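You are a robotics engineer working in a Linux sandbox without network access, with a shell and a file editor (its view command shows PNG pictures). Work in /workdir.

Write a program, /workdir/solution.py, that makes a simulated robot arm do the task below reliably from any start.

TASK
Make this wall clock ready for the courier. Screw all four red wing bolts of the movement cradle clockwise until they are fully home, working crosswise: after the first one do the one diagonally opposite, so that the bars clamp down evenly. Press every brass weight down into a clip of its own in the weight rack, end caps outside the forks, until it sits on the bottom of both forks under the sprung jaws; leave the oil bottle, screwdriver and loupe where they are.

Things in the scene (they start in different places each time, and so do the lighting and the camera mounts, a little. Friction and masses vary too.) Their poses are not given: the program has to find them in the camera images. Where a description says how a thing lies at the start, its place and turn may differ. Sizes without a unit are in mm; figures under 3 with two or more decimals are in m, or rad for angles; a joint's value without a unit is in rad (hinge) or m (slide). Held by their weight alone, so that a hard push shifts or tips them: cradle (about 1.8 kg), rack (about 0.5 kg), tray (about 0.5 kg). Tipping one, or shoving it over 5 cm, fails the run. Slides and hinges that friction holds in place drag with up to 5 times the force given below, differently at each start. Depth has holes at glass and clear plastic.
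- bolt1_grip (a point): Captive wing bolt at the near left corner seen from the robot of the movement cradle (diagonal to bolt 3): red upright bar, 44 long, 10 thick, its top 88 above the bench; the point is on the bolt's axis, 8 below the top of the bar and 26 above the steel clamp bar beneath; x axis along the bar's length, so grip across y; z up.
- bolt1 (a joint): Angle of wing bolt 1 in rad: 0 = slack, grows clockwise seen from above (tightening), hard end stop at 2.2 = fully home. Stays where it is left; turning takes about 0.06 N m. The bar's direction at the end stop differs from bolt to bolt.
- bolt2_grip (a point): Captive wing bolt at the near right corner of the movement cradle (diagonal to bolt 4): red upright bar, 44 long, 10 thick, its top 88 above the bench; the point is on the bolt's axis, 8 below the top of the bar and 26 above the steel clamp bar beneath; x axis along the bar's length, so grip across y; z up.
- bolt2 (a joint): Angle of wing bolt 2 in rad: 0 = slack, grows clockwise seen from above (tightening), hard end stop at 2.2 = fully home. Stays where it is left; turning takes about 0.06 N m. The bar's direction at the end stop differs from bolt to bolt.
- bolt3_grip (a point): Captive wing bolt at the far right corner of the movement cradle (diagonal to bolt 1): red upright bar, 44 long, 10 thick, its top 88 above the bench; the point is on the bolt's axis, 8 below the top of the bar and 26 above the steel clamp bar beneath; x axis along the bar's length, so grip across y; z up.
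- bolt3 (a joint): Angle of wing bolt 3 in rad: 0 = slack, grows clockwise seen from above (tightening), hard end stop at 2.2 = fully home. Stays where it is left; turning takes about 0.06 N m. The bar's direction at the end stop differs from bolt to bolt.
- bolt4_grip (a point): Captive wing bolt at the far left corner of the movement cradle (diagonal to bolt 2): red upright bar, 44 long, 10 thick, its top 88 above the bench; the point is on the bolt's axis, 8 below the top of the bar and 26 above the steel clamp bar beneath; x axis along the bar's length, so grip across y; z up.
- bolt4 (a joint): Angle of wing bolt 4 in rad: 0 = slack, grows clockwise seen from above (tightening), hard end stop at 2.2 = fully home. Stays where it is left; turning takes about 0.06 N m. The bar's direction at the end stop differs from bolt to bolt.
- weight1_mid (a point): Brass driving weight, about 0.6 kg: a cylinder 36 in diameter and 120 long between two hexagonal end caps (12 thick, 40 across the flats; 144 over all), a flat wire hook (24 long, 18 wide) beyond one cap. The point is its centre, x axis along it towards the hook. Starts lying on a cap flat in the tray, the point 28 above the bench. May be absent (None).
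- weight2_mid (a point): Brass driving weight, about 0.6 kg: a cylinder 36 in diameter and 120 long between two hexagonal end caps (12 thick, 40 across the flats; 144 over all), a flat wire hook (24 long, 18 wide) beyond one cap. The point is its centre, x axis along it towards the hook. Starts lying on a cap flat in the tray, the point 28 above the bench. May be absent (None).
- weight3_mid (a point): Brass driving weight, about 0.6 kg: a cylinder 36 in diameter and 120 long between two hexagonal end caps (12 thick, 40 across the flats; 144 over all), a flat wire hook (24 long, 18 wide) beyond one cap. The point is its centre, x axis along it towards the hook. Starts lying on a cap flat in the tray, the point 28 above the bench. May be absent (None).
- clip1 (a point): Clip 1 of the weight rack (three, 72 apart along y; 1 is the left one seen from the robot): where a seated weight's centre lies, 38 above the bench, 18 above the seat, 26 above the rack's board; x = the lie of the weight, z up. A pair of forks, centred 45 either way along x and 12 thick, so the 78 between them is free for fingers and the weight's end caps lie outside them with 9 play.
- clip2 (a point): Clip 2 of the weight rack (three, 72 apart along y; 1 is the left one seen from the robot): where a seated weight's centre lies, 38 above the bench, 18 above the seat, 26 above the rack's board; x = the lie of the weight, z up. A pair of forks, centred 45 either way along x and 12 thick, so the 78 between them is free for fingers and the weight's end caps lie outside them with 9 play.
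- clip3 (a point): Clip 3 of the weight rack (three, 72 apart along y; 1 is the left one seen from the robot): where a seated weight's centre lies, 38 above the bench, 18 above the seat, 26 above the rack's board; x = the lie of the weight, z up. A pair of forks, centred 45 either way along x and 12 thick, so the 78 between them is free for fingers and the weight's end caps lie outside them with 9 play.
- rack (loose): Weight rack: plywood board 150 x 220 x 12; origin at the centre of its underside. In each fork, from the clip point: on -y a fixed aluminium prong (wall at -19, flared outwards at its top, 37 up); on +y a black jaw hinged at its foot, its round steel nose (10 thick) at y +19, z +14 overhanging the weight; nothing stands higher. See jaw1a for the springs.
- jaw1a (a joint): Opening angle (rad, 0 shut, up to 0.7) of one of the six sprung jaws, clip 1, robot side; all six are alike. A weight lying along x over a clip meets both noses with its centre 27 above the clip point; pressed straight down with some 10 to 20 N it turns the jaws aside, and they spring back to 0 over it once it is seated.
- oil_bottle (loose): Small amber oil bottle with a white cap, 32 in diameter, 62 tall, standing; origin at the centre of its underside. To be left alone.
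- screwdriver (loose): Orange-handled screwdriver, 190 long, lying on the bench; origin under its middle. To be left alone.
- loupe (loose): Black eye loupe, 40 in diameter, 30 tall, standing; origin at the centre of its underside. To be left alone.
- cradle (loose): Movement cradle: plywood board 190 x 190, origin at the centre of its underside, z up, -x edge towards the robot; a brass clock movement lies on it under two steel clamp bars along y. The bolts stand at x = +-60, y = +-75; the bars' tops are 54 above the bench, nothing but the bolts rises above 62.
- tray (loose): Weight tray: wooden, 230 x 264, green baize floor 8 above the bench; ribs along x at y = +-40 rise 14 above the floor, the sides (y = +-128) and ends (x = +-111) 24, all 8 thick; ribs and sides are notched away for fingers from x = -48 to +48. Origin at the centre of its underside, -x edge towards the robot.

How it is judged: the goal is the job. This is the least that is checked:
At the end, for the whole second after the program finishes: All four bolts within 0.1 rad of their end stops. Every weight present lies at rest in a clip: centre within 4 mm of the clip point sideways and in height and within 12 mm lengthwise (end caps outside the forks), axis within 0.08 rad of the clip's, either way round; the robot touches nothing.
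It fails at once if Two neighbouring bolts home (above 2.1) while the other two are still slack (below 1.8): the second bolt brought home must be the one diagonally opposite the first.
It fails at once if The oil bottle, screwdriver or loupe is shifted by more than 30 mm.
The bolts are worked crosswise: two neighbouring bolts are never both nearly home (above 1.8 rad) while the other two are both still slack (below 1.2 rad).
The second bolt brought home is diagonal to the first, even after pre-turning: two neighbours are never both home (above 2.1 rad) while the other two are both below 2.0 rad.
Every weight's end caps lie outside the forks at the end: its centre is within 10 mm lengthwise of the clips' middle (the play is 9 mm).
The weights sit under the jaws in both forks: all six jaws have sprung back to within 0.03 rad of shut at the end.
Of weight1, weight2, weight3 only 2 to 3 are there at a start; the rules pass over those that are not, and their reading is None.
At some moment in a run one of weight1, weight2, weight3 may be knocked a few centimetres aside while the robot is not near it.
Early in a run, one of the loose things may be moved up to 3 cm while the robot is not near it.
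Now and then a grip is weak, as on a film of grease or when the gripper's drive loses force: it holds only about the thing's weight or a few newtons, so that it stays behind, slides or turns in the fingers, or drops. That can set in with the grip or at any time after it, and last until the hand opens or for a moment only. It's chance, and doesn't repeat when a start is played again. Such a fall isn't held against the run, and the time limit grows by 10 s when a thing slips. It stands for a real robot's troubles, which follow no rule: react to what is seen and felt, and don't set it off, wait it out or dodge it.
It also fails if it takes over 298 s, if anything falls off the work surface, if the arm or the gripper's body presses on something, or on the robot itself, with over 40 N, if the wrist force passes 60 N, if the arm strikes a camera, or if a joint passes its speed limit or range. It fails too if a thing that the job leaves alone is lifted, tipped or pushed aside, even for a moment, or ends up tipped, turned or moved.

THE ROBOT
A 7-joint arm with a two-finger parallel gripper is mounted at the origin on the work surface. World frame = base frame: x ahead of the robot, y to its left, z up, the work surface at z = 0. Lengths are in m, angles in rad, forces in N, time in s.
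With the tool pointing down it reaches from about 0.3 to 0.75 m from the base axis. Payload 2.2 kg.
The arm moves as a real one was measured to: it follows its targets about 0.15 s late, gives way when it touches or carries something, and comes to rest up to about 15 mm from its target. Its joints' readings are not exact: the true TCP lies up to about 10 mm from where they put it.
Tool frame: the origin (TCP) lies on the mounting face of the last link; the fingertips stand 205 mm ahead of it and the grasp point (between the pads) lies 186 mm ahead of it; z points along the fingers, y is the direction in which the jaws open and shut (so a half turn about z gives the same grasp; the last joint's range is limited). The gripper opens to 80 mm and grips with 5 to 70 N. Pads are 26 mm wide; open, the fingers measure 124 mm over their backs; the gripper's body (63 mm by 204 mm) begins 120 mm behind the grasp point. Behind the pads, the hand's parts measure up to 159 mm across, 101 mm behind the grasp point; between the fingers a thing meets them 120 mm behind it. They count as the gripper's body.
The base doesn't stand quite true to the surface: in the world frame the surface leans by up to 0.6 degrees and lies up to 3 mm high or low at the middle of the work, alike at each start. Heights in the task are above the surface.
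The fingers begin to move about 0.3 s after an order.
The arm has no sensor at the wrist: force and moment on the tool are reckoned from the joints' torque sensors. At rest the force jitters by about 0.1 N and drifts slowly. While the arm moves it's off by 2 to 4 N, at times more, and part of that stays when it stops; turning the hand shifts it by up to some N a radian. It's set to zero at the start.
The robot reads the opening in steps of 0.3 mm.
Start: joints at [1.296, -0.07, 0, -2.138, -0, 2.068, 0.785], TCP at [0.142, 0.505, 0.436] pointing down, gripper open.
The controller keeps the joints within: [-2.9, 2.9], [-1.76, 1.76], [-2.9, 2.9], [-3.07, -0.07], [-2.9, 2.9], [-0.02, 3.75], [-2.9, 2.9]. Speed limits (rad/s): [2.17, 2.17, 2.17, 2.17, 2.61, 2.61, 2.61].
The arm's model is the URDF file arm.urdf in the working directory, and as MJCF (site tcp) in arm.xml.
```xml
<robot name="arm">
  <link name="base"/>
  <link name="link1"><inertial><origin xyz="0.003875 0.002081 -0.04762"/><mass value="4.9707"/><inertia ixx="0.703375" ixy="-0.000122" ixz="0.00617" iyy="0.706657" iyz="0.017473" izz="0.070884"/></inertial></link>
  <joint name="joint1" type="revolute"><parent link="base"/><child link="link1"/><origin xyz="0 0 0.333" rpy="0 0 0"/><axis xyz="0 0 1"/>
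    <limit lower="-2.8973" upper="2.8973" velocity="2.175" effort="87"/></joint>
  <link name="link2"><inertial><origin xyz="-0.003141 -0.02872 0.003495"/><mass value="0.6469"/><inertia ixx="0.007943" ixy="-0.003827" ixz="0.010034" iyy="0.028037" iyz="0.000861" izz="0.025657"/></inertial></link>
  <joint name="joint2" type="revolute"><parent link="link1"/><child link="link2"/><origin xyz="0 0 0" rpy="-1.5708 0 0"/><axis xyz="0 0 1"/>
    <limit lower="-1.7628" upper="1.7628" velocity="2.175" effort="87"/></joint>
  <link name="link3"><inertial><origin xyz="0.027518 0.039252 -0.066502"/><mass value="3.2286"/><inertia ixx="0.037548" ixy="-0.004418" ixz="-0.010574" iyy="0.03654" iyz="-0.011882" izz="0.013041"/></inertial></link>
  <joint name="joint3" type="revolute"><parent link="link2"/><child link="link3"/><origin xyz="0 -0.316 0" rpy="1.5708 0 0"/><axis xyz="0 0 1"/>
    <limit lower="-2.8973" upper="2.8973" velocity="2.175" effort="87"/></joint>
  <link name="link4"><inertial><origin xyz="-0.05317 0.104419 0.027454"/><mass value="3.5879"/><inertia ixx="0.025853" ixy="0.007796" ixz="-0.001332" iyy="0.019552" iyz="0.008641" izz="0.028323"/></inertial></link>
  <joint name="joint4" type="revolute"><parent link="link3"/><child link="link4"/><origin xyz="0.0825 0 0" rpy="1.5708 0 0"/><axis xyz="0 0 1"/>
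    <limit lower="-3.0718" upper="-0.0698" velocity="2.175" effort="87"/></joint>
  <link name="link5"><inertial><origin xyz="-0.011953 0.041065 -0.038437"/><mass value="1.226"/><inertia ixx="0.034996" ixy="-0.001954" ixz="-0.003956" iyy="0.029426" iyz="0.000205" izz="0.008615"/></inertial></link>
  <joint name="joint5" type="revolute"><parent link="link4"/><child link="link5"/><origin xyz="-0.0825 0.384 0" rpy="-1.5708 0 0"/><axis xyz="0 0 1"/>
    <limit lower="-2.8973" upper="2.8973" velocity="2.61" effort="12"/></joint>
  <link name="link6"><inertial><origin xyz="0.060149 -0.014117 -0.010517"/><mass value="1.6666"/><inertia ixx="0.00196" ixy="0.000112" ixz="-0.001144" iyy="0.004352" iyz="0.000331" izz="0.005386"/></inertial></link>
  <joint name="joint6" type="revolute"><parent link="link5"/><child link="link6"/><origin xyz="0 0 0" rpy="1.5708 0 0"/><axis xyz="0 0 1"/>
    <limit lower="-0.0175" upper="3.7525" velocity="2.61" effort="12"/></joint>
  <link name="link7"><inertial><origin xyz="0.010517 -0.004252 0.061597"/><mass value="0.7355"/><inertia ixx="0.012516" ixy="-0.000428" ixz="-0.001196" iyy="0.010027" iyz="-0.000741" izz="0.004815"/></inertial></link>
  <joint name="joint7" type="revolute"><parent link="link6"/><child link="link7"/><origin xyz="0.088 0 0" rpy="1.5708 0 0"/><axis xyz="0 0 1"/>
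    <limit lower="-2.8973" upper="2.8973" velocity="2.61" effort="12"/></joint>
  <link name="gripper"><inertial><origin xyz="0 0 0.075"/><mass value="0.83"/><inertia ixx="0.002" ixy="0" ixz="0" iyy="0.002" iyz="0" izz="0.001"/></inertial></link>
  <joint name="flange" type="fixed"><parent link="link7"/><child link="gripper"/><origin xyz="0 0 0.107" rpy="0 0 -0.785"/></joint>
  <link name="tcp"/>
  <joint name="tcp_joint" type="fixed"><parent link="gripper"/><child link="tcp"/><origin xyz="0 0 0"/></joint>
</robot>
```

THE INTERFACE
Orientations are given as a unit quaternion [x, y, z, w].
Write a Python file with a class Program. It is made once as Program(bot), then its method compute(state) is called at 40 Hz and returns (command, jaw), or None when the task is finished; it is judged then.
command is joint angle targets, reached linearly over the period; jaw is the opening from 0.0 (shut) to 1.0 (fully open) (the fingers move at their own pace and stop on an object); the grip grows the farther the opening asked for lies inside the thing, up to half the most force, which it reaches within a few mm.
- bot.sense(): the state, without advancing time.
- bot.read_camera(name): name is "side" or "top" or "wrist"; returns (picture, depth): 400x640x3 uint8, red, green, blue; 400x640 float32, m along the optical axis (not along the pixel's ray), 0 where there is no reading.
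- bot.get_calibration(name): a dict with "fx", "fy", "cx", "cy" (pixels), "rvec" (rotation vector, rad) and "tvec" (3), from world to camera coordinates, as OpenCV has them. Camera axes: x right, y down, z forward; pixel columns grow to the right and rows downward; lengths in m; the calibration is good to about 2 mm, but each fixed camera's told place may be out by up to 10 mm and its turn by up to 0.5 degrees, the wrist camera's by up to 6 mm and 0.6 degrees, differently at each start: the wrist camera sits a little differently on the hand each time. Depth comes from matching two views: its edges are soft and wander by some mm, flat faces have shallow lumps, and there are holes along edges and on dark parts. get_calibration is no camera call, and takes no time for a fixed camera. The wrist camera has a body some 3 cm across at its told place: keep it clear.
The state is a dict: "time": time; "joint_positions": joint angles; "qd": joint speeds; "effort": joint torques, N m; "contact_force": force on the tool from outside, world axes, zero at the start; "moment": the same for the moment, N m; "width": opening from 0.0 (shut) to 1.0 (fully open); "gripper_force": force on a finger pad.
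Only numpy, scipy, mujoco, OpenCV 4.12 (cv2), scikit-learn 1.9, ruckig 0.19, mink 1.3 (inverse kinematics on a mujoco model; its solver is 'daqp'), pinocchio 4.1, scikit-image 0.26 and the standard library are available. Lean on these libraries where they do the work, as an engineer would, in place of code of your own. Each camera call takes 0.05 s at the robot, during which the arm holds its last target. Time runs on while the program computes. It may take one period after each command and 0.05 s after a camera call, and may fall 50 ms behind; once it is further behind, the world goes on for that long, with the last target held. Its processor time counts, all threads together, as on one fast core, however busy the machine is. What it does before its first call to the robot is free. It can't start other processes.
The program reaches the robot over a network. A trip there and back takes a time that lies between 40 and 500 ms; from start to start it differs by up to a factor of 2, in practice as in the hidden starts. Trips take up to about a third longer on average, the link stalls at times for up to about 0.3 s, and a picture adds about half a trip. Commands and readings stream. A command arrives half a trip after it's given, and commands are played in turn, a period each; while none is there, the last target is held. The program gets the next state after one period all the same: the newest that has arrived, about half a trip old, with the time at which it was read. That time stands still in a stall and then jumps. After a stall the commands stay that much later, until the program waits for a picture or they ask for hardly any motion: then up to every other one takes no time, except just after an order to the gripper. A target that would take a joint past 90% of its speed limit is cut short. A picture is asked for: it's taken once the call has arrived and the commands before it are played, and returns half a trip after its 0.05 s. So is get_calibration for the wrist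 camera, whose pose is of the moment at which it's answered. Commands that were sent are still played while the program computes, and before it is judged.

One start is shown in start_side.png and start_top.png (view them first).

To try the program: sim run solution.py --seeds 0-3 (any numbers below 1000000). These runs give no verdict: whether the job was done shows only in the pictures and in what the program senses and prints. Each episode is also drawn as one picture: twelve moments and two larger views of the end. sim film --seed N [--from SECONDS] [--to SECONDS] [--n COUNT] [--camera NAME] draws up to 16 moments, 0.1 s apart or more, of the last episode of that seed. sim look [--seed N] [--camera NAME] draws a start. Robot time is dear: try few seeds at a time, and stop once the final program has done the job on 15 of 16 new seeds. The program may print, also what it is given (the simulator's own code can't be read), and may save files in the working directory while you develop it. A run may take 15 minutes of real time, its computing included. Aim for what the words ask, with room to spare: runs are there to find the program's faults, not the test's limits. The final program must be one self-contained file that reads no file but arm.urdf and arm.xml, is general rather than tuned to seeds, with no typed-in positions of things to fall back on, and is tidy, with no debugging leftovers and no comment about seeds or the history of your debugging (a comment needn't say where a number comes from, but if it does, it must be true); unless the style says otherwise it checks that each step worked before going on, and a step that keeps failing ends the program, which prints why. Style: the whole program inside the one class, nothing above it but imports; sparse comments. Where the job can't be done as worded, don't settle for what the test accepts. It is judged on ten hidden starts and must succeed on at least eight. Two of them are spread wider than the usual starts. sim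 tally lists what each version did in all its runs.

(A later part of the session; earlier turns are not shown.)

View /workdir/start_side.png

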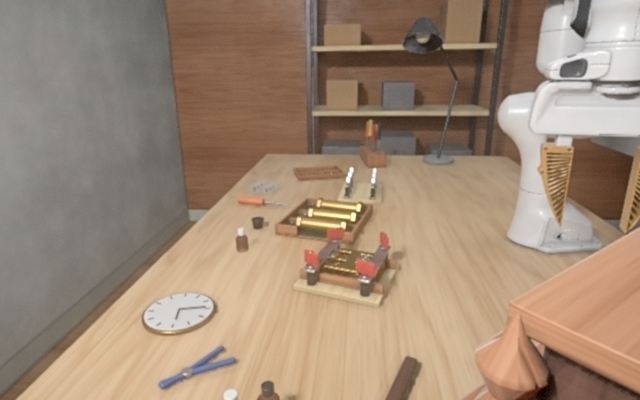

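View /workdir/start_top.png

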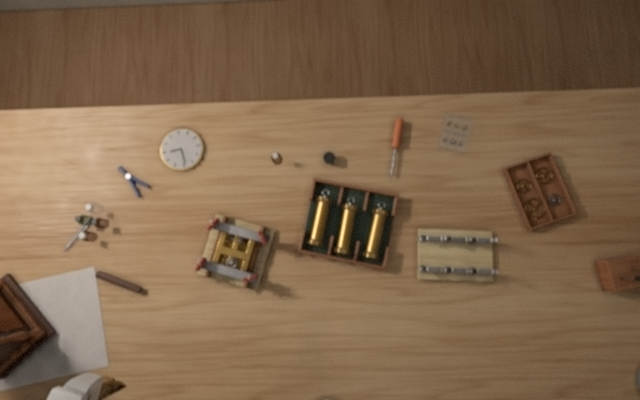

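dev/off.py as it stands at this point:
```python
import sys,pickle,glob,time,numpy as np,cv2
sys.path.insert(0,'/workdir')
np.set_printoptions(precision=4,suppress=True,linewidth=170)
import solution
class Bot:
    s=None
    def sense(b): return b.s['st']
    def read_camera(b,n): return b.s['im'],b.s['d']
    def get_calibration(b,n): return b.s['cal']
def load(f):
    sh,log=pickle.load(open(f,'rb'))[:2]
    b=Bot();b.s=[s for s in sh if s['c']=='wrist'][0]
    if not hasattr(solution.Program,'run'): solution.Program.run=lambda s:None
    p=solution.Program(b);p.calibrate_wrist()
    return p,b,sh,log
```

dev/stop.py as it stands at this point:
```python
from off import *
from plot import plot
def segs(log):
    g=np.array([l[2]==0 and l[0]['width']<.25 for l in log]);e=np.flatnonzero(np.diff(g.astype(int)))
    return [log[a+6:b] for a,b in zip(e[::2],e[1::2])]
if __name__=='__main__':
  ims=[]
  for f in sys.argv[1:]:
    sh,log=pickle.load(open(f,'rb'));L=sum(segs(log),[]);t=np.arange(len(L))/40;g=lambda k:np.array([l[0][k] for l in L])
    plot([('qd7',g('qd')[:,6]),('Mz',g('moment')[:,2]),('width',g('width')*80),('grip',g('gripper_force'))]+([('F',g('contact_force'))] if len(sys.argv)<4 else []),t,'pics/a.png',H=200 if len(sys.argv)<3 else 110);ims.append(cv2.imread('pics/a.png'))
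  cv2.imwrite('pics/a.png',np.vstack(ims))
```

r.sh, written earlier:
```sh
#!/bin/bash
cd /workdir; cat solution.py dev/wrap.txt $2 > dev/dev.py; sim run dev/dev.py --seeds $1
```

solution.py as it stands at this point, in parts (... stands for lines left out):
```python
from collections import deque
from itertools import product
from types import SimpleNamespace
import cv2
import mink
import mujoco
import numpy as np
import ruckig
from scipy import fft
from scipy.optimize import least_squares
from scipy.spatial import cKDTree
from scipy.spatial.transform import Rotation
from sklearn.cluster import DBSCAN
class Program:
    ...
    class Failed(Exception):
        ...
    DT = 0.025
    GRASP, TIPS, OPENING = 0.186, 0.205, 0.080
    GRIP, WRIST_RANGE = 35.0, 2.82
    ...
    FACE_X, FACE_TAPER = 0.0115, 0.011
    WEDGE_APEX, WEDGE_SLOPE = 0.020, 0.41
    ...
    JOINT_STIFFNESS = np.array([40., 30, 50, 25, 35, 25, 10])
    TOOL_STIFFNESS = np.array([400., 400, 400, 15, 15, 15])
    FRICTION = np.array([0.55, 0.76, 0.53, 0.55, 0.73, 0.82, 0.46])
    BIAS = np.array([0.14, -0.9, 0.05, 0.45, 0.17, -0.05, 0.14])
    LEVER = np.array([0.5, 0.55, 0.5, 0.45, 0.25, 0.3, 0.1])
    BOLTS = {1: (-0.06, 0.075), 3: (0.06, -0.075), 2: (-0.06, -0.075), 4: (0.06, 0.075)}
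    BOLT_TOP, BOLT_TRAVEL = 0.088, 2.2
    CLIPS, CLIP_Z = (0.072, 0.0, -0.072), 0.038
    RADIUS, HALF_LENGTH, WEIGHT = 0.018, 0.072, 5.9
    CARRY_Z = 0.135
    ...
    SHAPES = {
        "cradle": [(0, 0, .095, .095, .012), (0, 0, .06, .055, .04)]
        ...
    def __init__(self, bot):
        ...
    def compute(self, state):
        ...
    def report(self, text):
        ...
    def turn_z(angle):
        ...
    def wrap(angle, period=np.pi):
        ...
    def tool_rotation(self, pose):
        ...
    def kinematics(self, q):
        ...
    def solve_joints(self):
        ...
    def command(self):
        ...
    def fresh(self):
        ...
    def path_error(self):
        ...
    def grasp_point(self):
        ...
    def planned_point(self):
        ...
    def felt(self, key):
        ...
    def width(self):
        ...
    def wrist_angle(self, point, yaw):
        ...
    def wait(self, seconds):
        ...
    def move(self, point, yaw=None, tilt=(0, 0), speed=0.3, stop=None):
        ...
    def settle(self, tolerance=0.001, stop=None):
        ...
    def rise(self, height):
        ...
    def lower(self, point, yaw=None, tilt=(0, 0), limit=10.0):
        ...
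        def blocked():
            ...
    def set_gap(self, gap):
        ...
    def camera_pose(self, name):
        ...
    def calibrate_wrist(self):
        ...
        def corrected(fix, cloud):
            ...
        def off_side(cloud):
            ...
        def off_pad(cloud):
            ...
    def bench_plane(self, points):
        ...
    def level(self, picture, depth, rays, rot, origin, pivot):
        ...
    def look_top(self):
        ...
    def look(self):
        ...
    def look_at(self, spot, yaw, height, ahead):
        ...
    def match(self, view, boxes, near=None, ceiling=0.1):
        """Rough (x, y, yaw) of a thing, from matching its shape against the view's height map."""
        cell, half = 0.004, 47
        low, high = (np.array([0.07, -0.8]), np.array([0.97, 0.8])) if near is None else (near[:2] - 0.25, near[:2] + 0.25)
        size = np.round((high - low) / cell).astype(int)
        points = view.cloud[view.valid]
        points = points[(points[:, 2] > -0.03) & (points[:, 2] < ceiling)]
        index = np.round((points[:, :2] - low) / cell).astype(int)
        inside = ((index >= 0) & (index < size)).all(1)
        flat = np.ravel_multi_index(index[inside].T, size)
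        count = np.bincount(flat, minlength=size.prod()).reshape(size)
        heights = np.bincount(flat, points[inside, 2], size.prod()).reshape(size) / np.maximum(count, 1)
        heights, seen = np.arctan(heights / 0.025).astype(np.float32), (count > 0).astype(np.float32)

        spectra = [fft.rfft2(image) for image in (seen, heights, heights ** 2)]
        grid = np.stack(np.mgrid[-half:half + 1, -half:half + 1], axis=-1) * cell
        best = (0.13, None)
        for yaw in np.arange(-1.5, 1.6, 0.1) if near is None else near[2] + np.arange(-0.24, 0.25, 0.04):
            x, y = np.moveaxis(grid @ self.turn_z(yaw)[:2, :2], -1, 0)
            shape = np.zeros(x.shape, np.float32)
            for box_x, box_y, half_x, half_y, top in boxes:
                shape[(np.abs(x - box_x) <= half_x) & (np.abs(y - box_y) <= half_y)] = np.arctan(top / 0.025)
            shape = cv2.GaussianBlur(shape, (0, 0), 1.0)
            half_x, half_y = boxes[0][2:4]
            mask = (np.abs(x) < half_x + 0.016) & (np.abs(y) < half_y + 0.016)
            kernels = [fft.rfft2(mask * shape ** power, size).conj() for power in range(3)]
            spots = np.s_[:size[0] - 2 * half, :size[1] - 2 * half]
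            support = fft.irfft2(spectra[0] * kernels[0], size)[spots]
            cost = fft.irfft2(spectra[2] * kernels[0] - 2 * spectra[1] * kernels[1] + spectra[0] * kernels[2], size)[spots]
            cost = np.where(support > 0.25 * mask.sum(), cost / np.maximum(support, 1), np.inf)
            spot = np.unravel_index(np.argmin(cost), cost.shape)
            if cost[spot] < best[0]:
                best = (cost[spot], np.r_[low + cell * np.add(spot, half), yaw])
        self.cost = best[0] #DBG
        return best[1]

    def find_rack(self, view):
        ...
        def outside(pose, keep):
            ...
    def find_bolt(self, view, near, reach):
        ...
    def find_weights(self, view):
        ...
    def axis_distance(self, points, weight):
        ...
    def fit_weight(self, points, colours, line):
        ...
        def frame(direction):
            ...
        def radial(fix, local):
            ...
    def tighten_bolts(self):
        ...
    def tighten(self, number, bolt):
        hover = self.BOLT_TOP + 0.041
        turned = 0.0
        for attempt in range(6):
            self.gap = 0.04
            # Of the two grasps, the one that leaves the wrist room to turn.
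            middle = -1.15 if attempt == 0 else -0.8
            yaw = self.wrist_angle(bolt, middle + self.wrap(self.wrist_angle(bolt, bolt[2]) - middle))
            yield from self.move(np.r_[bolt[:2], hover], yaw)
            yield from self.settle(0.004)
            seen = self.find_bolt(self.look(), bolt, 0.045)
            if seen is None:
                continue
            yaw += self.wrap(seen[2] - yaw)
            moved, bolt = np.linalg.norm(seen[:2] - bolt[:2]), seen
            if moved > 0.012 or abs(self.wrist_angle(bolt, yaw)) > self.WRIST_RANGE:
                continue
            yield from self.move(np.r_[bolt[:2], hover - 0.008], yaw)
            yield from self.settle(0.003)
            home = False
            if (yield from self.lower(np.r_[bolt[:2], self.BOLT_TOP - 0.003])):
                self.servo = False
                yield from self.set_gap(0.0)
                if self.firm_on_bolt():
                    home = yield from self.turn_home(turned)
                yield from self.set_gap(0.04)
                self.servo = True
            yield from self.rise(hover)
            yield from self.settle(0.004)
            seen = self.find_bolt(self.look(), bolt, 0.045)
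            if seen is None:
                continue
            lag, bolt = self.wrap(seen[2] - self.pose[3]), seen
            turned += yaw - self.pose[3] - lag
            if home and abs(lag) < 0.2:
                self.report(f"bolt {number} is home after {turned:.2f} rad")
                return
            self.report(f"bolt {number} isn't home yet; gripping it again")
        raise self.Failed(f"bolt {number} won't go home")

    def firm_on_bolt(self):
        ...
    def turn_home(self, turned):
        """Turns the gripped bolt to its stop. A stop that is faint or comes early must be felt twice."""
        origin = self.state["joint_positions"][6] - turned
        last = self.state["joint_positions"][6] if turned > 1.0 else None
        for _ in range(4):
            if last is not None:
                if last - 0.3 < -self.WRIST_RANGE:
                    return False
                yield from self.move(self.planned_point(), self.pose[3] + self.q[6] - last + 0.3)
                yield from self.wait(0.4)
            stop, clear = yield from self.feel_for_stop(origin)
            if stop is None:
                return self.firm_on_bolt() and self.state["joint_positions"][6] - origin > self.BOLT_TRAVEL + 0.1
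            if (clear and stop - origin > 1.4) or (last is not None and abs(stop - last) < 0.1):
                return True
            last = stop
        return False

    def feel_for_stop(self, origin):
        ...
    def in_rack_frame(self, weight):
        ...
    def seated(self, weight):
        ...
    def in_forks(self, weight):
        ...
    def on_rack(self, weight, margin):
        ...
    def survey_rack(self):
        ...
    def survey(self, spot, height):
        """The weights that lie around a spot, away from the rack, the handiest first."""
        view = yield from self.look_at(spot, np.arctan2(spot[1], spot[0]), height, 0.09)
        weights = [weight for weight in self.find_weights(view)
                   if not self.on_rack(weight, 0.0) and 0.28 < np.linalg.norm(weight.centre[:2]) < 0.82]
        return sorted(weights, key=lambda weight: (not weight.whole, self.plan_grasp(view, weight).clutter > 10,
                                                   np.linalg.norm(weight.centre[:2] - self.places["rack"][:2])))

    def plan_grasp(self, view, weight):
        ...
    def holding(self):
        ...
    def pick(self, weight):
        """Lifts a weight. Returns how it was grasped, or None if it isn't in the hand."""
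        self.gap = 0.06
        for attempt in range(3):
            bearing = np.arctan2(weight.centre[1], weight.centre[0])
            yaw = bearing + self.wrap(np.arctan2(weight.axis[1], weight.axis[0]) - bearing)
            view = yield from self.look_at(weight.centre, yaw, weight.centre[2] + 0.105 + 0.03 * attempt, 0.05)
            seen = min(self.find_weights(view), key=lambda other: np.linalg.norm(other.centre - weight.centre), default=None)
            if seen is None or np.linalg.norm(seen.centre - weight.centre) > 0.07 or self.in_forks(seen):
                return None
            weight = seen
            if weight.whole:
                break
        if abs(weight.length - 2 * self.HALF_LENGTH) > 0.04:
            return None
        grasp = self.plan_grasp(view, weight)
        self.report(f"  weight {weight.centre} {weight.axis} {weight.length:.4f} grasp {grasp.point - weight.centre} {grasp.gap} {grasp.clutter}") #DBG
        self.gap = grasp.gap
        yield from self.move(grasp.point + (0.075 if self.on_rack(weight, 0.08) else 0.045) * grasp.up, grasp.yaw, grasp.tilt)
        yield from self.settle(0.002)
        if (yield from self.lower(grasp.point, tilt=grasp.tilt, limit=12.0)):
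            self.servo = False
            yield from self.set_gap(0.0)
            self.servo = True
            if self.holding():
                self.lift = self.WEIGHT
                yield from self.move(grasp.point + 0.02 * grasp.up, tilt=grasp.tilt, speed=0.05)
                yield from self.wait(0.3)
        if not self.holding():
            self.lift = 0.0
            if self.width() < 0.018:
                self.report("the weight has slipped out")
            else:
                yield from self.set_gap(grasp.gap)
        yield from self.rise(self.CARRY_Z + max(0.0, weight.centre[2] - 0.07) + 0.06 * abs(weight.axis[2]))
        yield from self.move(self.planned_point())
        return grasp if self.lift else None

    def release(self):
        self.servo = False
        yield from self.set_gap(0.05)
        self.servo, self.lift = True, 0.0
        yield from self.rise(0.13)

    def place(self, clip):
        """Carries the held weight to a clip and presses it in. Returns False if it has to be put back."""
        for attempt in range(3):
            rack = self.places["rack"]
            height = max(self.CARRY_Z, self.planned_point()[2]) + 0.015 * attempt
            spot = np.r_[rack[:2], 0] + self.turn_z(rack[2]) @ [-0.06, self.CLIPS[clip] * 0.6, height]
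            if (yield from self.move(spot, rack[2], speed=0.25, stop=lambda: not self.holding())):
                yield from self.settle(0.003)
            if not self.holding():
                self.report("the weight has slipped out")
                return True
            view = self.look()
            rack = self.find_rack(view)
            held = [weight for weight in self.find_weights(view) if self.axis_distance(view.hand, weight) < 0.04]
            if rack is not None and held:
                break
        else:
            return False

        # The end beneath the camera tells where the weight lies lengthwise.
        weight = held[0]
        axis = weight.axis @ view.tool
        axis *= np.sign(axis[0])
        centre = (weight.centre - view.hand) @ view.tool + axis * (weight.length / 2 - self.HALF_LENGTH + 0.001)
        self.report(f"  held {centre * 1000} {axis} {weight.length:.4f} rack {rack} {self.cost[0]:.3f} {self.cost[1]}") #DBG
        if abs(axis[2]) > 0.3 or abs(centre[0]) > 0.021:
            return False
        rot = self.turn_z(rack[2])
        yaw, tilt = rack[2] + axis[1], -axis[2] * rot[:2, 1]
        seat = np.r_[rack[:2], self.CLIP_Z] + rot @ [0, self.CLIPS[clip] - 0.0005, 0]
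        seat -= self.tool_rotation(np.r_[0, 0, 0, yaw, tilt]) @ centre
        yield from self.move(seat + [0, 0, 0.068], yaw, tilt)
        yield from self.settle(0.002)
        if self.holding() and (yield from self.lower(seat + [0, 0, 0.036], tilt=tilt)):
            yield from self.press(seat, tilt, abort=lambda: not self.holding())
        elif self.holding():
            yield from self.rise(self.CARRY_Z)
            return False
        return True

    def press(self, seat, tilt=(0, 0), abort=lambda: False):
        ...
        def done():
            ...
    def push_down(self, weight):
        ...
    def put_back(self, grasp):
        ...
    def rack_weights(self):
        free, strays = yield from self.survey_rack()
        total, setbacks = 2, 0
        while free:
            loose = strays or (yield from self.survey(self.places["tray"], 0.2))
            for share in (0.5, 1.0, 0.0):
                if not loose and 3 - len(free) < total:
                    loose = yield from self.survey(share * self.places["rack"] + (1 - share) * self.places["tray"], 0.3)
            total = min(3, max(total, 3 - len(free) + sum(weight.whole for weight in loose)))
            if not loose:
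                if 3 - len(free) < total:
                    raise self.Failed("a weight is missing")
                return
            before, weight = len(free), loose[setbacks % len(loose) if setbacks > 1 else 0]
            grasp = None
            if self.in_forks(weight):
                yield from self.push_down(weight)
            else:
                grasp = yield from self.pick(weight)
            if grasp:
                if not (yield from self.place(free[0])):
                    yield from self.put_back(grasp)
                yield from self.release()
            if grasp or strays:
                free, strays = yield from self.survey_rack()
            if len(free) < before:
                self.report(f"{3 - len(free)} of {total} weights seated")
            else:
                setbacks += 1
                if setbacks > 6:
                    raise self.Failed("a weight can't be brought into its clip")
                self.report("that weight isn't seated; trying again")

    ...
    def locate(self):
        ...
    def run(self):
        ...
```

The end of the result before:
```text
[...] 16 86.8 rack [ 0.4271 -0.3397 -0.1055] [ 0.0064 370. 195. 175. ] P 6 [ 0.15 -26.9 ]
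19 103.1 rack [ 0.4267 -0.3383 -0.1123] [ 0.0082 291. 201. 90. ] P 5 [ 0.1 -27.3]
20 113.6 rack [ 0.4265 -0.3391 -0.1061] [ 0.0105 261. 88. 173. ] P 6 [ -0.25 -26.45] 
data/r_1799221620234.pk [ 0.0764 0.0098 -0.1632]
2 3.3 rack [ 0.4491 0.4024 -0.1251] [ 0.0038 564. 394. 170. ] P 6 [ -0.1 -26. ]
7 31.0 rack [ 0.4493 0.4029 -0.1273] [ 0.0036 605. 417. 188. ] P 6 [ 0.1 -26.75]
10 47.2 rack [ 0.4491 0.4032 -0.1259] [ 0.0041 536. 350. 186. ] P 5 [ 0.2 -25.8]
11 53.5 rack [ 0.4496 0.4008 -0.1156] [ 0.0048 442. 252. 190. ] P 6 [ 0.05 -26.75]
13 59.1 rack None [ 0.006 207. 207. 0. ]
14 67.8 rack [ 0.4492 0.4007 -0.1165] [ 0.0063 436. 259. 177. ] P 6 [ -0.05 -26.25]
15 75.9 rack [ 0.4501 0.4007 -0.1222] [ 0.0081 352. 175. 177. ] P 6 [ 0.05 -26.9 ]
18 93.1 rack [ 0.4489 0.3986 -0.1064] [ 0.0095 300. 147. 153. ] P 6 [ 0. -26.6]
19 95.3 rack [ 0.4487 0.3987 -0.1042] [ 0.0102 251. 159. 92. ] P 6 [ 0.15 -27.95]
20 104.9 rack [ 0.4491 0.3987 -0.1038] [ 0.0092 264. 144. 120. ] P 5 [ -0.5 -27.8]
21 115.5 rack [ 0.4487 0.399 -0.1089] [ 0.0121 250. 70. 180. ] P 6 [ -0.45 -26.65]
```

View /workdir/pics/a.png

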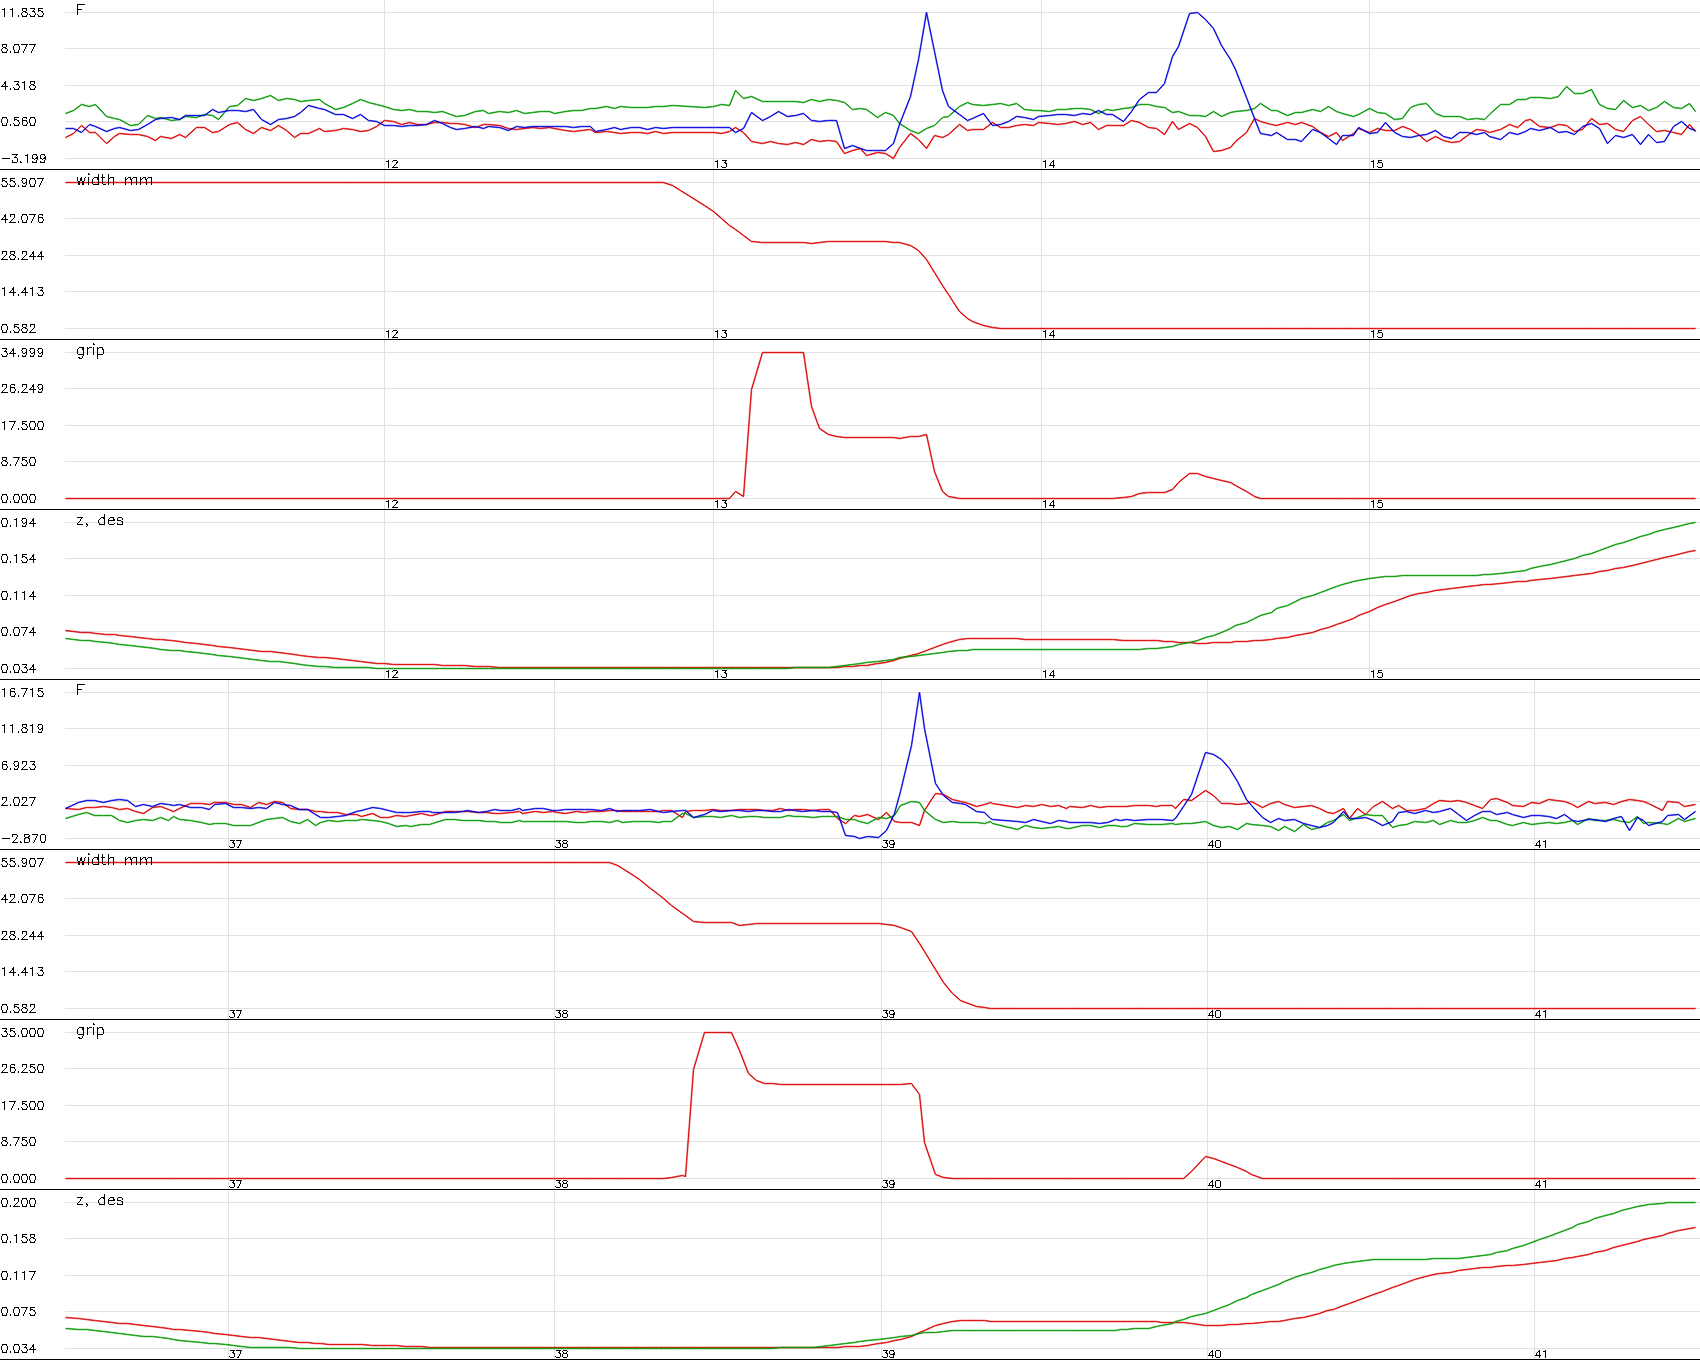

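```bash
cd /workdir; cat > dev/t4.py <<'E'
from off import *
from stop import segs
for f in sys.argv[1:]:
    sh,log=pickle.load(open(f,'rb'));o=[]
    for L in segs(log):
        a=np.array([l[0]['joint_positions'][6] for l in L]);p=np.array([l[0]['gripper_force'] for l in L]);m=np.array([l[0]['moment'][2] for l in L])
        if len(a)<50 or a.max()-a[0]<1: continue
        end=np.argmax(a>a.max()-.17);dp=dm=0
        for i in range(6,end):
            k=(a[:i]>max(a[0]+.1,a[i]-.2))&(a[:i]<a[i]-.04)
            if k.sum()>3: dp=max(dp,p[i]-np.median(p[:i][k]));dm=max(dm,m[i-5:i+1].mean()-np.median(m[:i][k]))
        o.append('(%.2f %.2f | run %.2f peak %.2f)'%(dp,dm,p[end],p[end:].max()))
    if o: print(f[-10:],*o)
E
python dev/t4.py data/r_*
```

```text
9185878.pk (0.57 0.23 | run 35.62 peak 35.90) (0.04 0.05 | run 35.00 peak 35.96) (0.00 0.11 | run 34.96 peak 36.04) (0.00 0.12 | run 35.01 peak 36.01)
9978036.pk (0.00 0.07 | run 35.00 peak 35.61) (0.01 0.06 | run 35.06 peak 35.60) (0.00 0.04 | run 35.14 peak 35.70)
0104720.pk (0.00 0.18 | run 35.08 peak 35.62) (0.00 0.19 | run 35.09 peak 36.00) (0.00 0.19 | run 35.01 peak 35.40) (0.00 0.20 | run 35.04 peak 35.85)
0138746.pk (0.00 0.04 | run 35.00 peak 35.62) (0.00 0.02 | run 35.01 peak 36.03) (0.00 0.08 | run 35.02 peak 35.42) (0.00 0.08 | run 35.12 peak 35.58)
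0169187.pk (0.00 0.04 | run 35.01 peak 36.05) (0.00 0.07 | run 35.02 peak 35.90) (0.00 0.05 | run 35.02 peak 36.07) (0.00 0.05 | run 35.02 peak 35.77)
0868576.pk (0.00 0.06 | run 35.01 peak 35.54) (0.00 0.11 | run 35.11 peak 35.78) (0.00 0.06 | run 35.03 peak 35.44) (0.00 0.05 | run 35.09 peak 35.69)
0938425.pk (0.00 0.15 | run 35.08 peak 35.67) (0.00 0.14 | run 35.07 peak 36.43) (0.00 0.09 | run 34.85 peak 35.95) (0.00 0.22 | run 35.02 peak 35.72)
1020073.pk (0.00 0.18 | run 35.02 peak 35.77) (0.00 0.09 | run 35.00 peak 35.75) (0.00 0.11 | run 35.00 peak 35.81) (0.00 0.14 | run 35.05 peak 35.78)
1047460.pk (0.00 0.07 | run 35.06 peak 35.48) (0.00 0.08 | run 35.02 peak 36.01) (0.00 0.07 | run 35.01 peak 35.48) (0.00 0.04 | run 34.99 peak 35.60)
```

```bash
cd /workdir; python - <<'E'
s=open('solution.py').read()
def R(a,b):
    global s
    assert s.count(a)==1,(a,s.count(a)); s=s.replace(a,b)
R("near[:2] - 0.25, near[:2] + 0.25","near[:2] - 0.27, near[:2] + 0.27")
R("np.arange(-0.24, 0.25, 0.04)","np.arange(-0.32, 0.33, 0.04)")
R("""            seen = self.find_bolt(self.look(), bolt, 0.045)
            if seen is None:
                continue
            lag, bolt = self.wrap(seen[2] - self.pose[3]), seen
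            turned += yaw - self.pose[3] - lag
""","""            turned, bolt[2] = turned + yaw - self.pose[3], self.pose[3]
            seen = self.find_bolt(self.look(), bolt, 0.045)
            if seen is None:
                continue
            lag, bolt = self.wrap(seen[2] - bolt[2]), seen
            turned -= lag
""")
R("""                if last - 0.3 < -self.WRIST_RANGE:
                    return False
                yield from self.move(self.planned_point(), self.pose[3] + self.q[6] - last + 0.3)
""","""                back = max(last - 0.3, origin, -self.WRIST_RANGE)
                yield from self.move(self.planned_point(), self.pose[3] + self.q[6] - back)
""")
a=s.index("        if not self.holding():\n            self.lift = 0.0");b=s.index("    def release")
s=s[:a]+'''        held = self.lift and self.holding()
        if not held and self.width() > 0.018:
            yield from self.set_gap(grasp.gap)
        yield from self.rise(self.CARRY_Z + max(0.0, weight.centre[2] - 0.07) + 0.06 * abs(weight.axis[2]))
        yield from self.move(self.planned_point())
        if held:
            return grasp
        self.report("the weight has slipped out" if self.lift else "the fingers didn't get hold of the weight")
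        self.lift = 0.0
        return None

'''+s[b:]
R("sum(weight.whole for weight in loose)","sum(weight.length > 0.1 for weight in loose)")
R("height, 0.09)","height, 0.08)")
R('self.places["tray"], 0.2))','self.places["tray"], 0.21))')
open('solution.py','w').write(s)
E
python - <<'E'
s=open('/workdir/dev/inj.txt').read()
s=s.replace("s.plan=[s.k.uniform(.35,.7),'nose',s.k.uniform(.85,1.0),'over']; s.k.shuffle(s.plan)","s.plan=[s.k.uniform(.6,.8),s.k.uniform(.7,.9),None]; s.once=1")
s+='''
_seated=Program.seated
def _se(s,w):
    if s.once and _seated(s,w):
        s.fake=w; s.once=0; s.report('INJECT unseated')
    return _seated(s,w) and w is not getattr(s,'fake',None)
Program.seated=_se
'''
open('/workdir/dev/inj.txt','w').write(s)
E
time dev/r.sh 20,11,28,29 dev/inj.txt | cut -c 1-170
```

```text
seed 20: ran (99.48 s, 2.02 s of it while the program computed)
  peaks (forces smoothed over 0.04 s; joint_speed as a share of its limit): {'wrist_N': 23.86, 'joint_speed': 0.28}
  printed:
    [0.784532811852423, 0.834882109174859, None]
      8.3 s    weight [ 0.5024 -0.1103  0.0282] [ 0.8747 -0.4847  0.0004] 0.1462 grasp [-0.     0.     0.006] 0.056 0
     18.5 s    held [1.6202 0.3846 8.0688] [ 1.     -0.003  -0.0001] 0.1498 rack [0.4701 0.2929 0.1406] 0.005 529
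     25.5 s    pressed [-0.2851  0.3472 -0.0586] 14.2 lead -0.0237
     29.8 s    rack [0.4709 0.2922 0.1378] 0.007 461 0 [ 0.4261 -0.0182  0.2194] [ 1.      0.0043 -0.    ] 0.1455
     29.8 s  INJECT unseated
     29.8 s  that weight isn't seated; trying again
     35.5 s    pressed [ 0.6256  0.4082 -3.3154] 14.3 lead -0.0290
     38.8 s    rack [0.4713 0.2928 0.1375] 0.007 450 0 [1.6953 0.2433 0.1249] [1.     0.0015 0.0007] 0.1466
     38.8 s  1 of 2 weights seated
     44.5 s    weight [ 0.4545 -0.1843  0.028 ] [ 0.8905 -0.4549 -0.0001] 0.1485 grasp [ 0.    -0.     0.006] 0.056 0
     53.3 s  INJECT drop
     53.9 s  the weight has slipped out
     55.8 s    rack [0.4707 0.2945 0.1231] 0.008 431 0 [1.4784 0.3628 0.1817] [ 1.     -0.009   0.0013] 0.1472
     55.8 s    rack [0.4707 0.2945 0.1231] 0.008 431 1 [-40.351   -0.7389  -0.0835] [ 0.9988  0.0303 -0.0386] 0.1463
     55.8 s  that weight isn't seated; trying again
     57.5 s    weight [0.4302 0.2889 0.038 ] [ 0.9868  0.1561 -0.0423] 0.1463 grasp [0.0142 0.0022 0.0084] 0.045 101
     65.9 s  INJECT drop
     67.6 s  the weight has slipped out
     70.3 s    rack [0.4702 0.2937 0.1223] 0.009 417 0 [1.2194 0.3846 0.1943] [ 1.     -0.0066  0.0031] 0.1472
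     70.3 s    rack [0.4702 0.2937 0.1223] 0.009 417 1 [-80.5783  -5.1722  -5.2843] [0.9773 0.1172 0.1764] 0.1485
     70.3 s  that weight isn't seated; trying again
     72.3 s    weight [0.3915 0.28   0.033 ] [0.955  0.2403 0.1738] 0.1477 grasp [-0.001  -0.0003  0.0059] 0.056 0
     82.9 s    held [-0.3682  0.3695  5.807 ] [ 1.     -0.0071  0.0035] 0.1517 rack [0.4701 0.2932 0.1277] 0.009 406
     90.5 s    pressed [ 0.5406  0.5676 -0.3189] 14.2 lead -0.0215
     94.5 s    rack [0.4714 0.2931 0.1265] 0.010 342 1 [ 2.5915 -0.8467  0.2439] [ 1.     -0.0037  0.0025] 0.1461
     94.5 s    rack [0.4714 0.2931 0.1265] 0.010 342 0 [0.6726 0.8892 0.1947] [ 1.     -0.0058  0.0009] 0.1468
     94.5 s  2 of 2 weights seated
     97.7 s  done
    data/r_1799222247097.pk
seed 11: ran (137.29 s, 2.56 s of it while the program computed)
  peaks (forces smoothed over 0.04 s; joint_speed as a share of its limit): {'wrist_N': 18.79, 'joint_speed': 0.35}
  printed:
    [0.6852205572922769, 0.7838205851973203, None]
     11.8 s    weight [ 0.6741 -0.1036  0.0278] [0.9859 0.1673 0.0022] 0.1468 grasp [-0.    -0.     0.006] 0.056 0
     22.0 s    held [ 1.5625 -0.2643  6.5144] [1.     0.0031 0.0016] 0.1479 rack [ 0.391  -0.4109 -0.1155] 0.004 542
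     28.5 s    pressed [-1.0613  1.1548 -0.4249] 14.2 lead -0.0204
     32.7 s    rack [ 0.3912 -0.412  -0.1188] 0.006 451 0 [-2.9487 -0.9399 -0.2152] [ 1.     -0.0035  0.0013] 0.1444
     32.7 s  INJECT unseated
     32.7 s  that weight isn't seated; trying again
     37.9 s    pressed [ 0.585  -0.3647 -3.3686] 14.6 lead -0.0228
     41.1 s    rack [ 0.391 -0.412 -0.115] 0.006 431 0 [-2.2307 -1.0457 -0.2222] [ 1.     -0.0074 -0.0007] 0.1446
     41.1 s  1 of 3 weights seated
     46.3 s    weight [ 0.6671 -0.0155  0.028 ] [0.9706 0.2406 0.0023] 0.1454 grasp [-0.    -0.     0.006] 0.056 0
     54.6 s  INJECT drop
     55.3 s  the weight has slipped out
     57.5 s    rack [ 0.3944 -0.4122 -0.15  ] 0.007 391 1 [-39.0492  -0.8923  -0.3032] [ 0.9903 -0.1144 -0.0789] 0.1439
     57.5 s    rack [ 0.3944 -0.4122 -0.15  ] 0.007 391 0 [ 9.48   -1.3302 -0.2577] [ 1.     -0.0018 -0.0017] 0.1449
     57.5 s  that weight isn't seated; trying again
     59.4 s    weight [ 0.3556 -0.4069  0.0378] [ 0.9627 -0.259  -0.0786] 0.1438 grasp [ 0.0142 -0.0038  0.0079] 0.045 60
     69.2 s  the fingers didn't get hold of the weight
     70.7 s    rack [ 0.3943 -0.4133 -0.1588] 0.007 421 1 [-39.6837  -1.0128  -0.3045] [ 0.9912 -0.1078 -0.0768] 0.1446
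     70.7 s    rack [ 0.3943 -0.4133 -0.1588] 0.007 421 0 [ 9.3357 -0.7529 -0.252 ] [ 1.     -0.0008 -0.001 ] 0.1437
     70.7 s  that weight isn't seated; trying again
     72.1 s    weight [ 0.3548 -0.4074  0.0377] [ 0.9623 -0.2611 -0.0755] 0.1448 grasp [ 0.0141 -0.0038  0.0079] 0.045 52
     80.7 s  INJECT drop
     82.3 s  the weight has slipped out
     85.3 s    rack [ 0.3917 -0.4126 -0.1657] 0.005 389 0 [ 9.1948 -0.5008 -0.2364] [ 1.     -0.0032  0.0011] 0.1444
     85.3 s    rack [ 0.3917 -0.4126 -0.1657] 0.005 389 1 [-78.3235   3.7441  -5.4398] [ 0.9764 -0.1106  0.1854] 0.1467
     85.3 s  that weight isn't seated; trying again
     87.3 s    weight [ 0.315  -0.3956  0.0327] [ 0.9463 -0.2656  0.1842] 0.1461 grasp [-0.0011  0.0003  0.0059] 0.056 0
     97.4 s    held [ 1.6252 -0.2191  7.0566] [ 0.9999 -0.0142  0.0012] 0.1477 rack [ 0.3923 -0.4122 -0.1664] 0.007 400
    104.2 s    pressed [-0.5786  0.7376 -1.1558] 14.3 lead -0.0204
    108.1 s    rack [ 0.3917 -0.4128 -0.1633] 0.008 361 1 [-1.1996 -0.9007 -0.1174] [ 1.     -0.0053 -0.001 ] 0.1441
    108.1 s    rack [ 0.3917 -0.4128 -0.1633] 0.008 361 0 [ 9.5097 -0.444  -0.2597] [ 1.     -0.0033  0.0004] 0.1434
    108.1 s  2 of 3 weights seated
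    113.6 s    weight [0.6412 0.0586 0.0279] [0.9792 0.2027 0.0017] 0.1467 grasp [-0.    -0.     0.006] 0.056 0
    124.7 s    held [ 0.9367 -0.1869  7.5058] [ 1.     -0.0003  0.0025] 0.1474 rack [ 0.3917 -0.4129 -0.1622] 0.009 245
    131.2 s    pressed [-1.0819  0.9749 -1.445 ] 14.4 lead -0.0243
    135.3 s    rack [ 0.392  -0.4127 -0.166 ] 0.011 236 1 [-1.7667 -0.98   -0.1049] [ 1.     -0.0071 -0.0016] 0.1456
    135.3 s    rack [ 0.392  -0.4127 -0.166 ] 0.011 236 2 [-2.1599 -0.5938 -0.192 ] [ 1.      0.0049 -0.0016] 0.1454
    135.3 s    rack [ 0.392  -0.4127 -0.166 ] 0.011 236 0 [ 8.564  -0.4757 -0.3352] [ 1.      0.003  -0.0001] 0.1432
    135.3 s  3 of 3 weights seated
    135.3 s  done
    data/r_1799222456689.pk
seed 28: ran (98.79 s, 2.13 s of it while the program computed)
  peaks (forces smoothed over 0.04 s; joint_speed as a share of its limit): {'wrist_N': 18.47, 'joint_speed': 0.46}
  printed:
    [0.7494633850542916, 0.7491155180621087, None]
     11.2 s    weight [0.6343 0.0153 0.028 ] [0.9549 0.2968 0.0022] 0.1454 grasp [-0.    -0.     0.006] 0.056 0
     21.1 s    held [0.4465 0.1256 6.7685] [1.     0.0013 0.0032] 0.1496 rack [ 0.4474 -0.3854  0.1264] 0.005 539
     27.6 s    pressed [-0.9471  1.3023  0.0583] 14.4 lead -0.0204
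     31.5 s    rack [ 0.4471 -0.3859  0.1245] 0.007 454 0 [-2.6667 -0.6885 -0.0094] [1.     0.0019 0.0001] 0.1468
     31.5 s  INJECT unseated
     31.5 s  that weight isn't seated; trying again
     36.6 s    pressed [ 0.7552 -0.3311 -2.6053] 14.0 lead -0.0220
     39.8 s    rack [ 0.4472 -0.3861  0.1268] 0.007 448 0 [-2.862  -0.5755  0.047 ] [ 1.      0.0023 -0.0011] 0.1467
     39.8 s  1 of 3 weights seated
     45.1 s    weight [0.5871 0.0798 0.028 ] [ 0.954   0.2997 -0.0024] 0.1469 grasp [0.0067 0.0021 0.006 ] 0.056 0
     53.7 s  INJECT drop
     54.2 s  the weight has slipped out
     56.1 s    rack [ 0.4473 -0.3868  0.1244] 0.009 353 0 [-3.3237  0.001  -0.0314] [ 1.      0.0033 -0.0005] 0.1458
     56.1 s    rack [ 0.4473 -0.3868  0.1244] 0.009 353 1 [-6.543  -0.4152 -0.1587] [ 0.9999 -0.0103  0.0009] 0.1469
     56.1 s  2 of 3 weights seated
     61.5 s    weight [0.5643 0.1792 0.028 ] [0.9524 0.3047 0.0019] 0.1467 grasp [-0.    -0.     0.006] 0.056 0
     70.3 s  INJECT drop
     70.8 s  the weight has slipped out
     73.0 s    rack [ 0.4483 -0.388   0.1283] 0.010 346 1 [20.8194 17.1253 31.1109] [ 0.8586 -0.4692  0.2065] 0.1487
     73.0 s    rack [ 0.4483 -0.388   0.1283] 0.010 346 0 [-2.4903  0.5755 -0.012 ] [ 1.     -0.0045  0.0013] 0.1457
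     73.0 s    rack [ 0.4483 -0.388   0.1283] 0.010 346 1 [-21.7448  -0.5607  -0.0256] [ 0.9997 -0.0213 -0.0076] 0.1110
     73.0 s  that weight isn't seated; trying again
     76.4 s    weight [ 0.4819 -0.3743  0.0727] [ 0.906  -0.3687  0.208 ] 0.1467 grasp [-0.0017  0.0007  0.0088] 0.045 29
     86.2 s    held [1.4017 0.2537 9.1794] [0.9998 0.0196 0.0017] 0.1502 rack [ 0.447  -0.3874  0.1238] 0.010 247
     92.6 s    pressed [-1.535   0.7376 -0.4921] 14.5 lead -0.0232
     97.0 s    rack [ 0.4479 -0.3878  0.1237] 0.013 248 2 [-3.9573 -0.8781  0.0731] [ 1.     -0.0047  0.003 ] 0.1465
     97.0 s    rack [ 0.4479 -0.3878  0.1237] 0.013 248 0 [-2.8268  1.26   -0.078 ] [ 1.     -0.0032  0.0005] 0.1451
     97.0 s    rack [ 0.4479 -0.3878  0.1237] 0.013 248 1 [-5.5232 -0.3689 -0.1311] [ 1.     -0.0099  0.0009] 0.1448
     97.0 s  3 of 3 weights seated
     97.0 s  done
    data/r_1799222255817.pk
seed 29: ran (120.67 s, 2.78 s of it while the program computed)
  peaks (forces smoothed over 0.04 s; joint_speed as a share of its limit): {'wrist_N': 17.97, 'joint_speed': 0.35}
  printed:
    [0.6311662438596586, 0.811342502761837, None]
     10.2 s    weight [ 0.4322 -0.1915  0.0279] [ 0.9984 -0.056  -0.0004] 0.1458 grasp [ 0.    -0.     0.006] 0.056 0
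     19.2 s    held [0.4612 0.0614 8.051 ] [1.     0.0086 0.0007] 0.1486 rack [ 0.4892 -0.3897 -0.0433] 0.004 533
     26.4 s    pressed [-0.2558  0.8965 -0.1974] 14.2 lead -0.0171
     30.3 s    rack [ 0.4888 -0.3912 -0.0473] 0.007 428 0 [-1.4805 -1.0339 -0.2185] [ 1.     -0.0004  0.0005] 0.1439
     30.3 s  INJECT unseated
     30.3 s  that weight isn't seated; trying again
     35.6 s    pressed [ 0.5339  0.0029 -3.0402] 14.4 lead -0.0228
     38.7 s    rack [ 0.4885 -0.3918 -0.048 ] 0.007 441 0 [-1.0653 -1.0028 -0.2397] [1.     0.0022 0.0011] 0.1438
     38.7 s  1 of 3 weights seated
     43.0 s    weight [ 0.4404 -0.1271  0.0278] [ 0.9956 -0.0937  0.0006] 0.1461 grasp [-0.     0.     0.006] 0.056 0
     51.1 s  INJECT drop
     52.9 s  the weight has slipped out
     55.6 s    rack [ 0.488  -0.3918 -0.0416] 0.007 400 0 [-0.7462  0.0245 -0.1967] [ 0.9999 -0.0138 -0.0011] 0.1449
     55.6 s    rack [ 0.488  -0.3918 -0.0416] 0.007 400 1 [-80.4942  -2.8538  -5.8733] [0.9816 0.0454 0.1854] 0.1480
     55.6 s  that weight isn't seated; trying again
     57.2 s    weight [ 0.4078 -0.391   0.0321] [0.9827 0.0095 0.1848] 0.1470 grasp [-0.0011 -0.      0.0059] 0.056 0
     65.7 s  INJECT drop
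     67.4 s  the weight has slipped out
     70.0 s    rack [ 0.4884 -0.3924 -0.0325] 0.007 427 0 [-0.5174  0.2505 -0.2449] [ 0.9999 -0.0131 -0.0004] 0.1461
     70.0 s    rack [ 0.4884 -0.3924 -0.0325] 0.007 427 1 [-78.958   -0.141   -5.6843] [ 0.9818 -0.029   0.1879] 0.1491
     70.0 s  that weight isn't seated; trying again
     71.6 s    weight [ 0.4116 -0.39    0.0326] [ 0.9808 -0.0539  0.1872] 0.1458 grasp [-0.0011  0.0001  0.0059] 0.056 0
     81.4 s    held [1.8106 0.0072 6.428 ] [ 0.9998 -0.0204  0.0018] 0.1496 rack [ 0.489  -0.3926 -0.0238] 0.007 402
     87.9 s    pressed [-0.2978  0.8381 -0.5832] 14.5 lead -0.0226
     92.0 s    rack [ 0.4891 -0.3939 -0.0263] 0.010 351 1 [-0.7796 -1.1411 -0.2478] [ 1.      0.0084 -0.0006] 0.1453
     92.0 s    rack [ 0.4891 -0.3939 -0.0263] 0.010 351 0 [-0.7286 -0.6359 -0.2466] [ 0.9998 -0.0176  0.001 ] 0.1447
     92.0 s  2 of 3 weights seated
     96.3 s    weight [ 0.463  -0.0259  0.0279] [ 0.9988 -0.0486  0.0001] 0.1456 grasp [-0.     0.     0.006] 0.056 0
    107.0 s    held [1.0383 0.0788 8.2472] [1.     0.0048 0.0023] 0.1487 rack [ 0.489  -0.3931 -0.0256] 0.009 246
    114.3 s    pressed [ 0.1467  0.9384 -3.0005] 14.7 lead -0.0254
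    118.8 s    rack [ 0.4889 -0.3937 -0.0225] 0.014 238 2 [-1.6953 -0.833  -0.1077] [ 1.     -0.0057 -0.0005] 0.1462
    118.8 s    rack [ 0.4889 -0.3937 -0.0225] 0.014 238 0 [-1.1208 -0.5856 -0.2454] [ 0.9999 -0.0107  0.0019] 0.1467
    118.8 s    rack [ 0.4889 -0.3937 -0.0225] 0.014 238 1 [-1.398  -1.0606 -0.1307] [1.     0.0069 0.0001] 0.1449
    118.8 s  3 of 3 weights seated
    118.8 s  done
    data/r_1799222381249.pk
seed 11 drawn, picture: /workdir/pics/film_40_11.png
seed 20 drawn, picture: /workdir/pics/film_40_20.png
seed 28 drawn, picture: /workdir/pics/film_40_28.png
seed 29 drawn, picture: /workdir/pics/film_40_29.png
4 run

real	10m48.220s
user	0m0.077s
sys	0m0.029s
```

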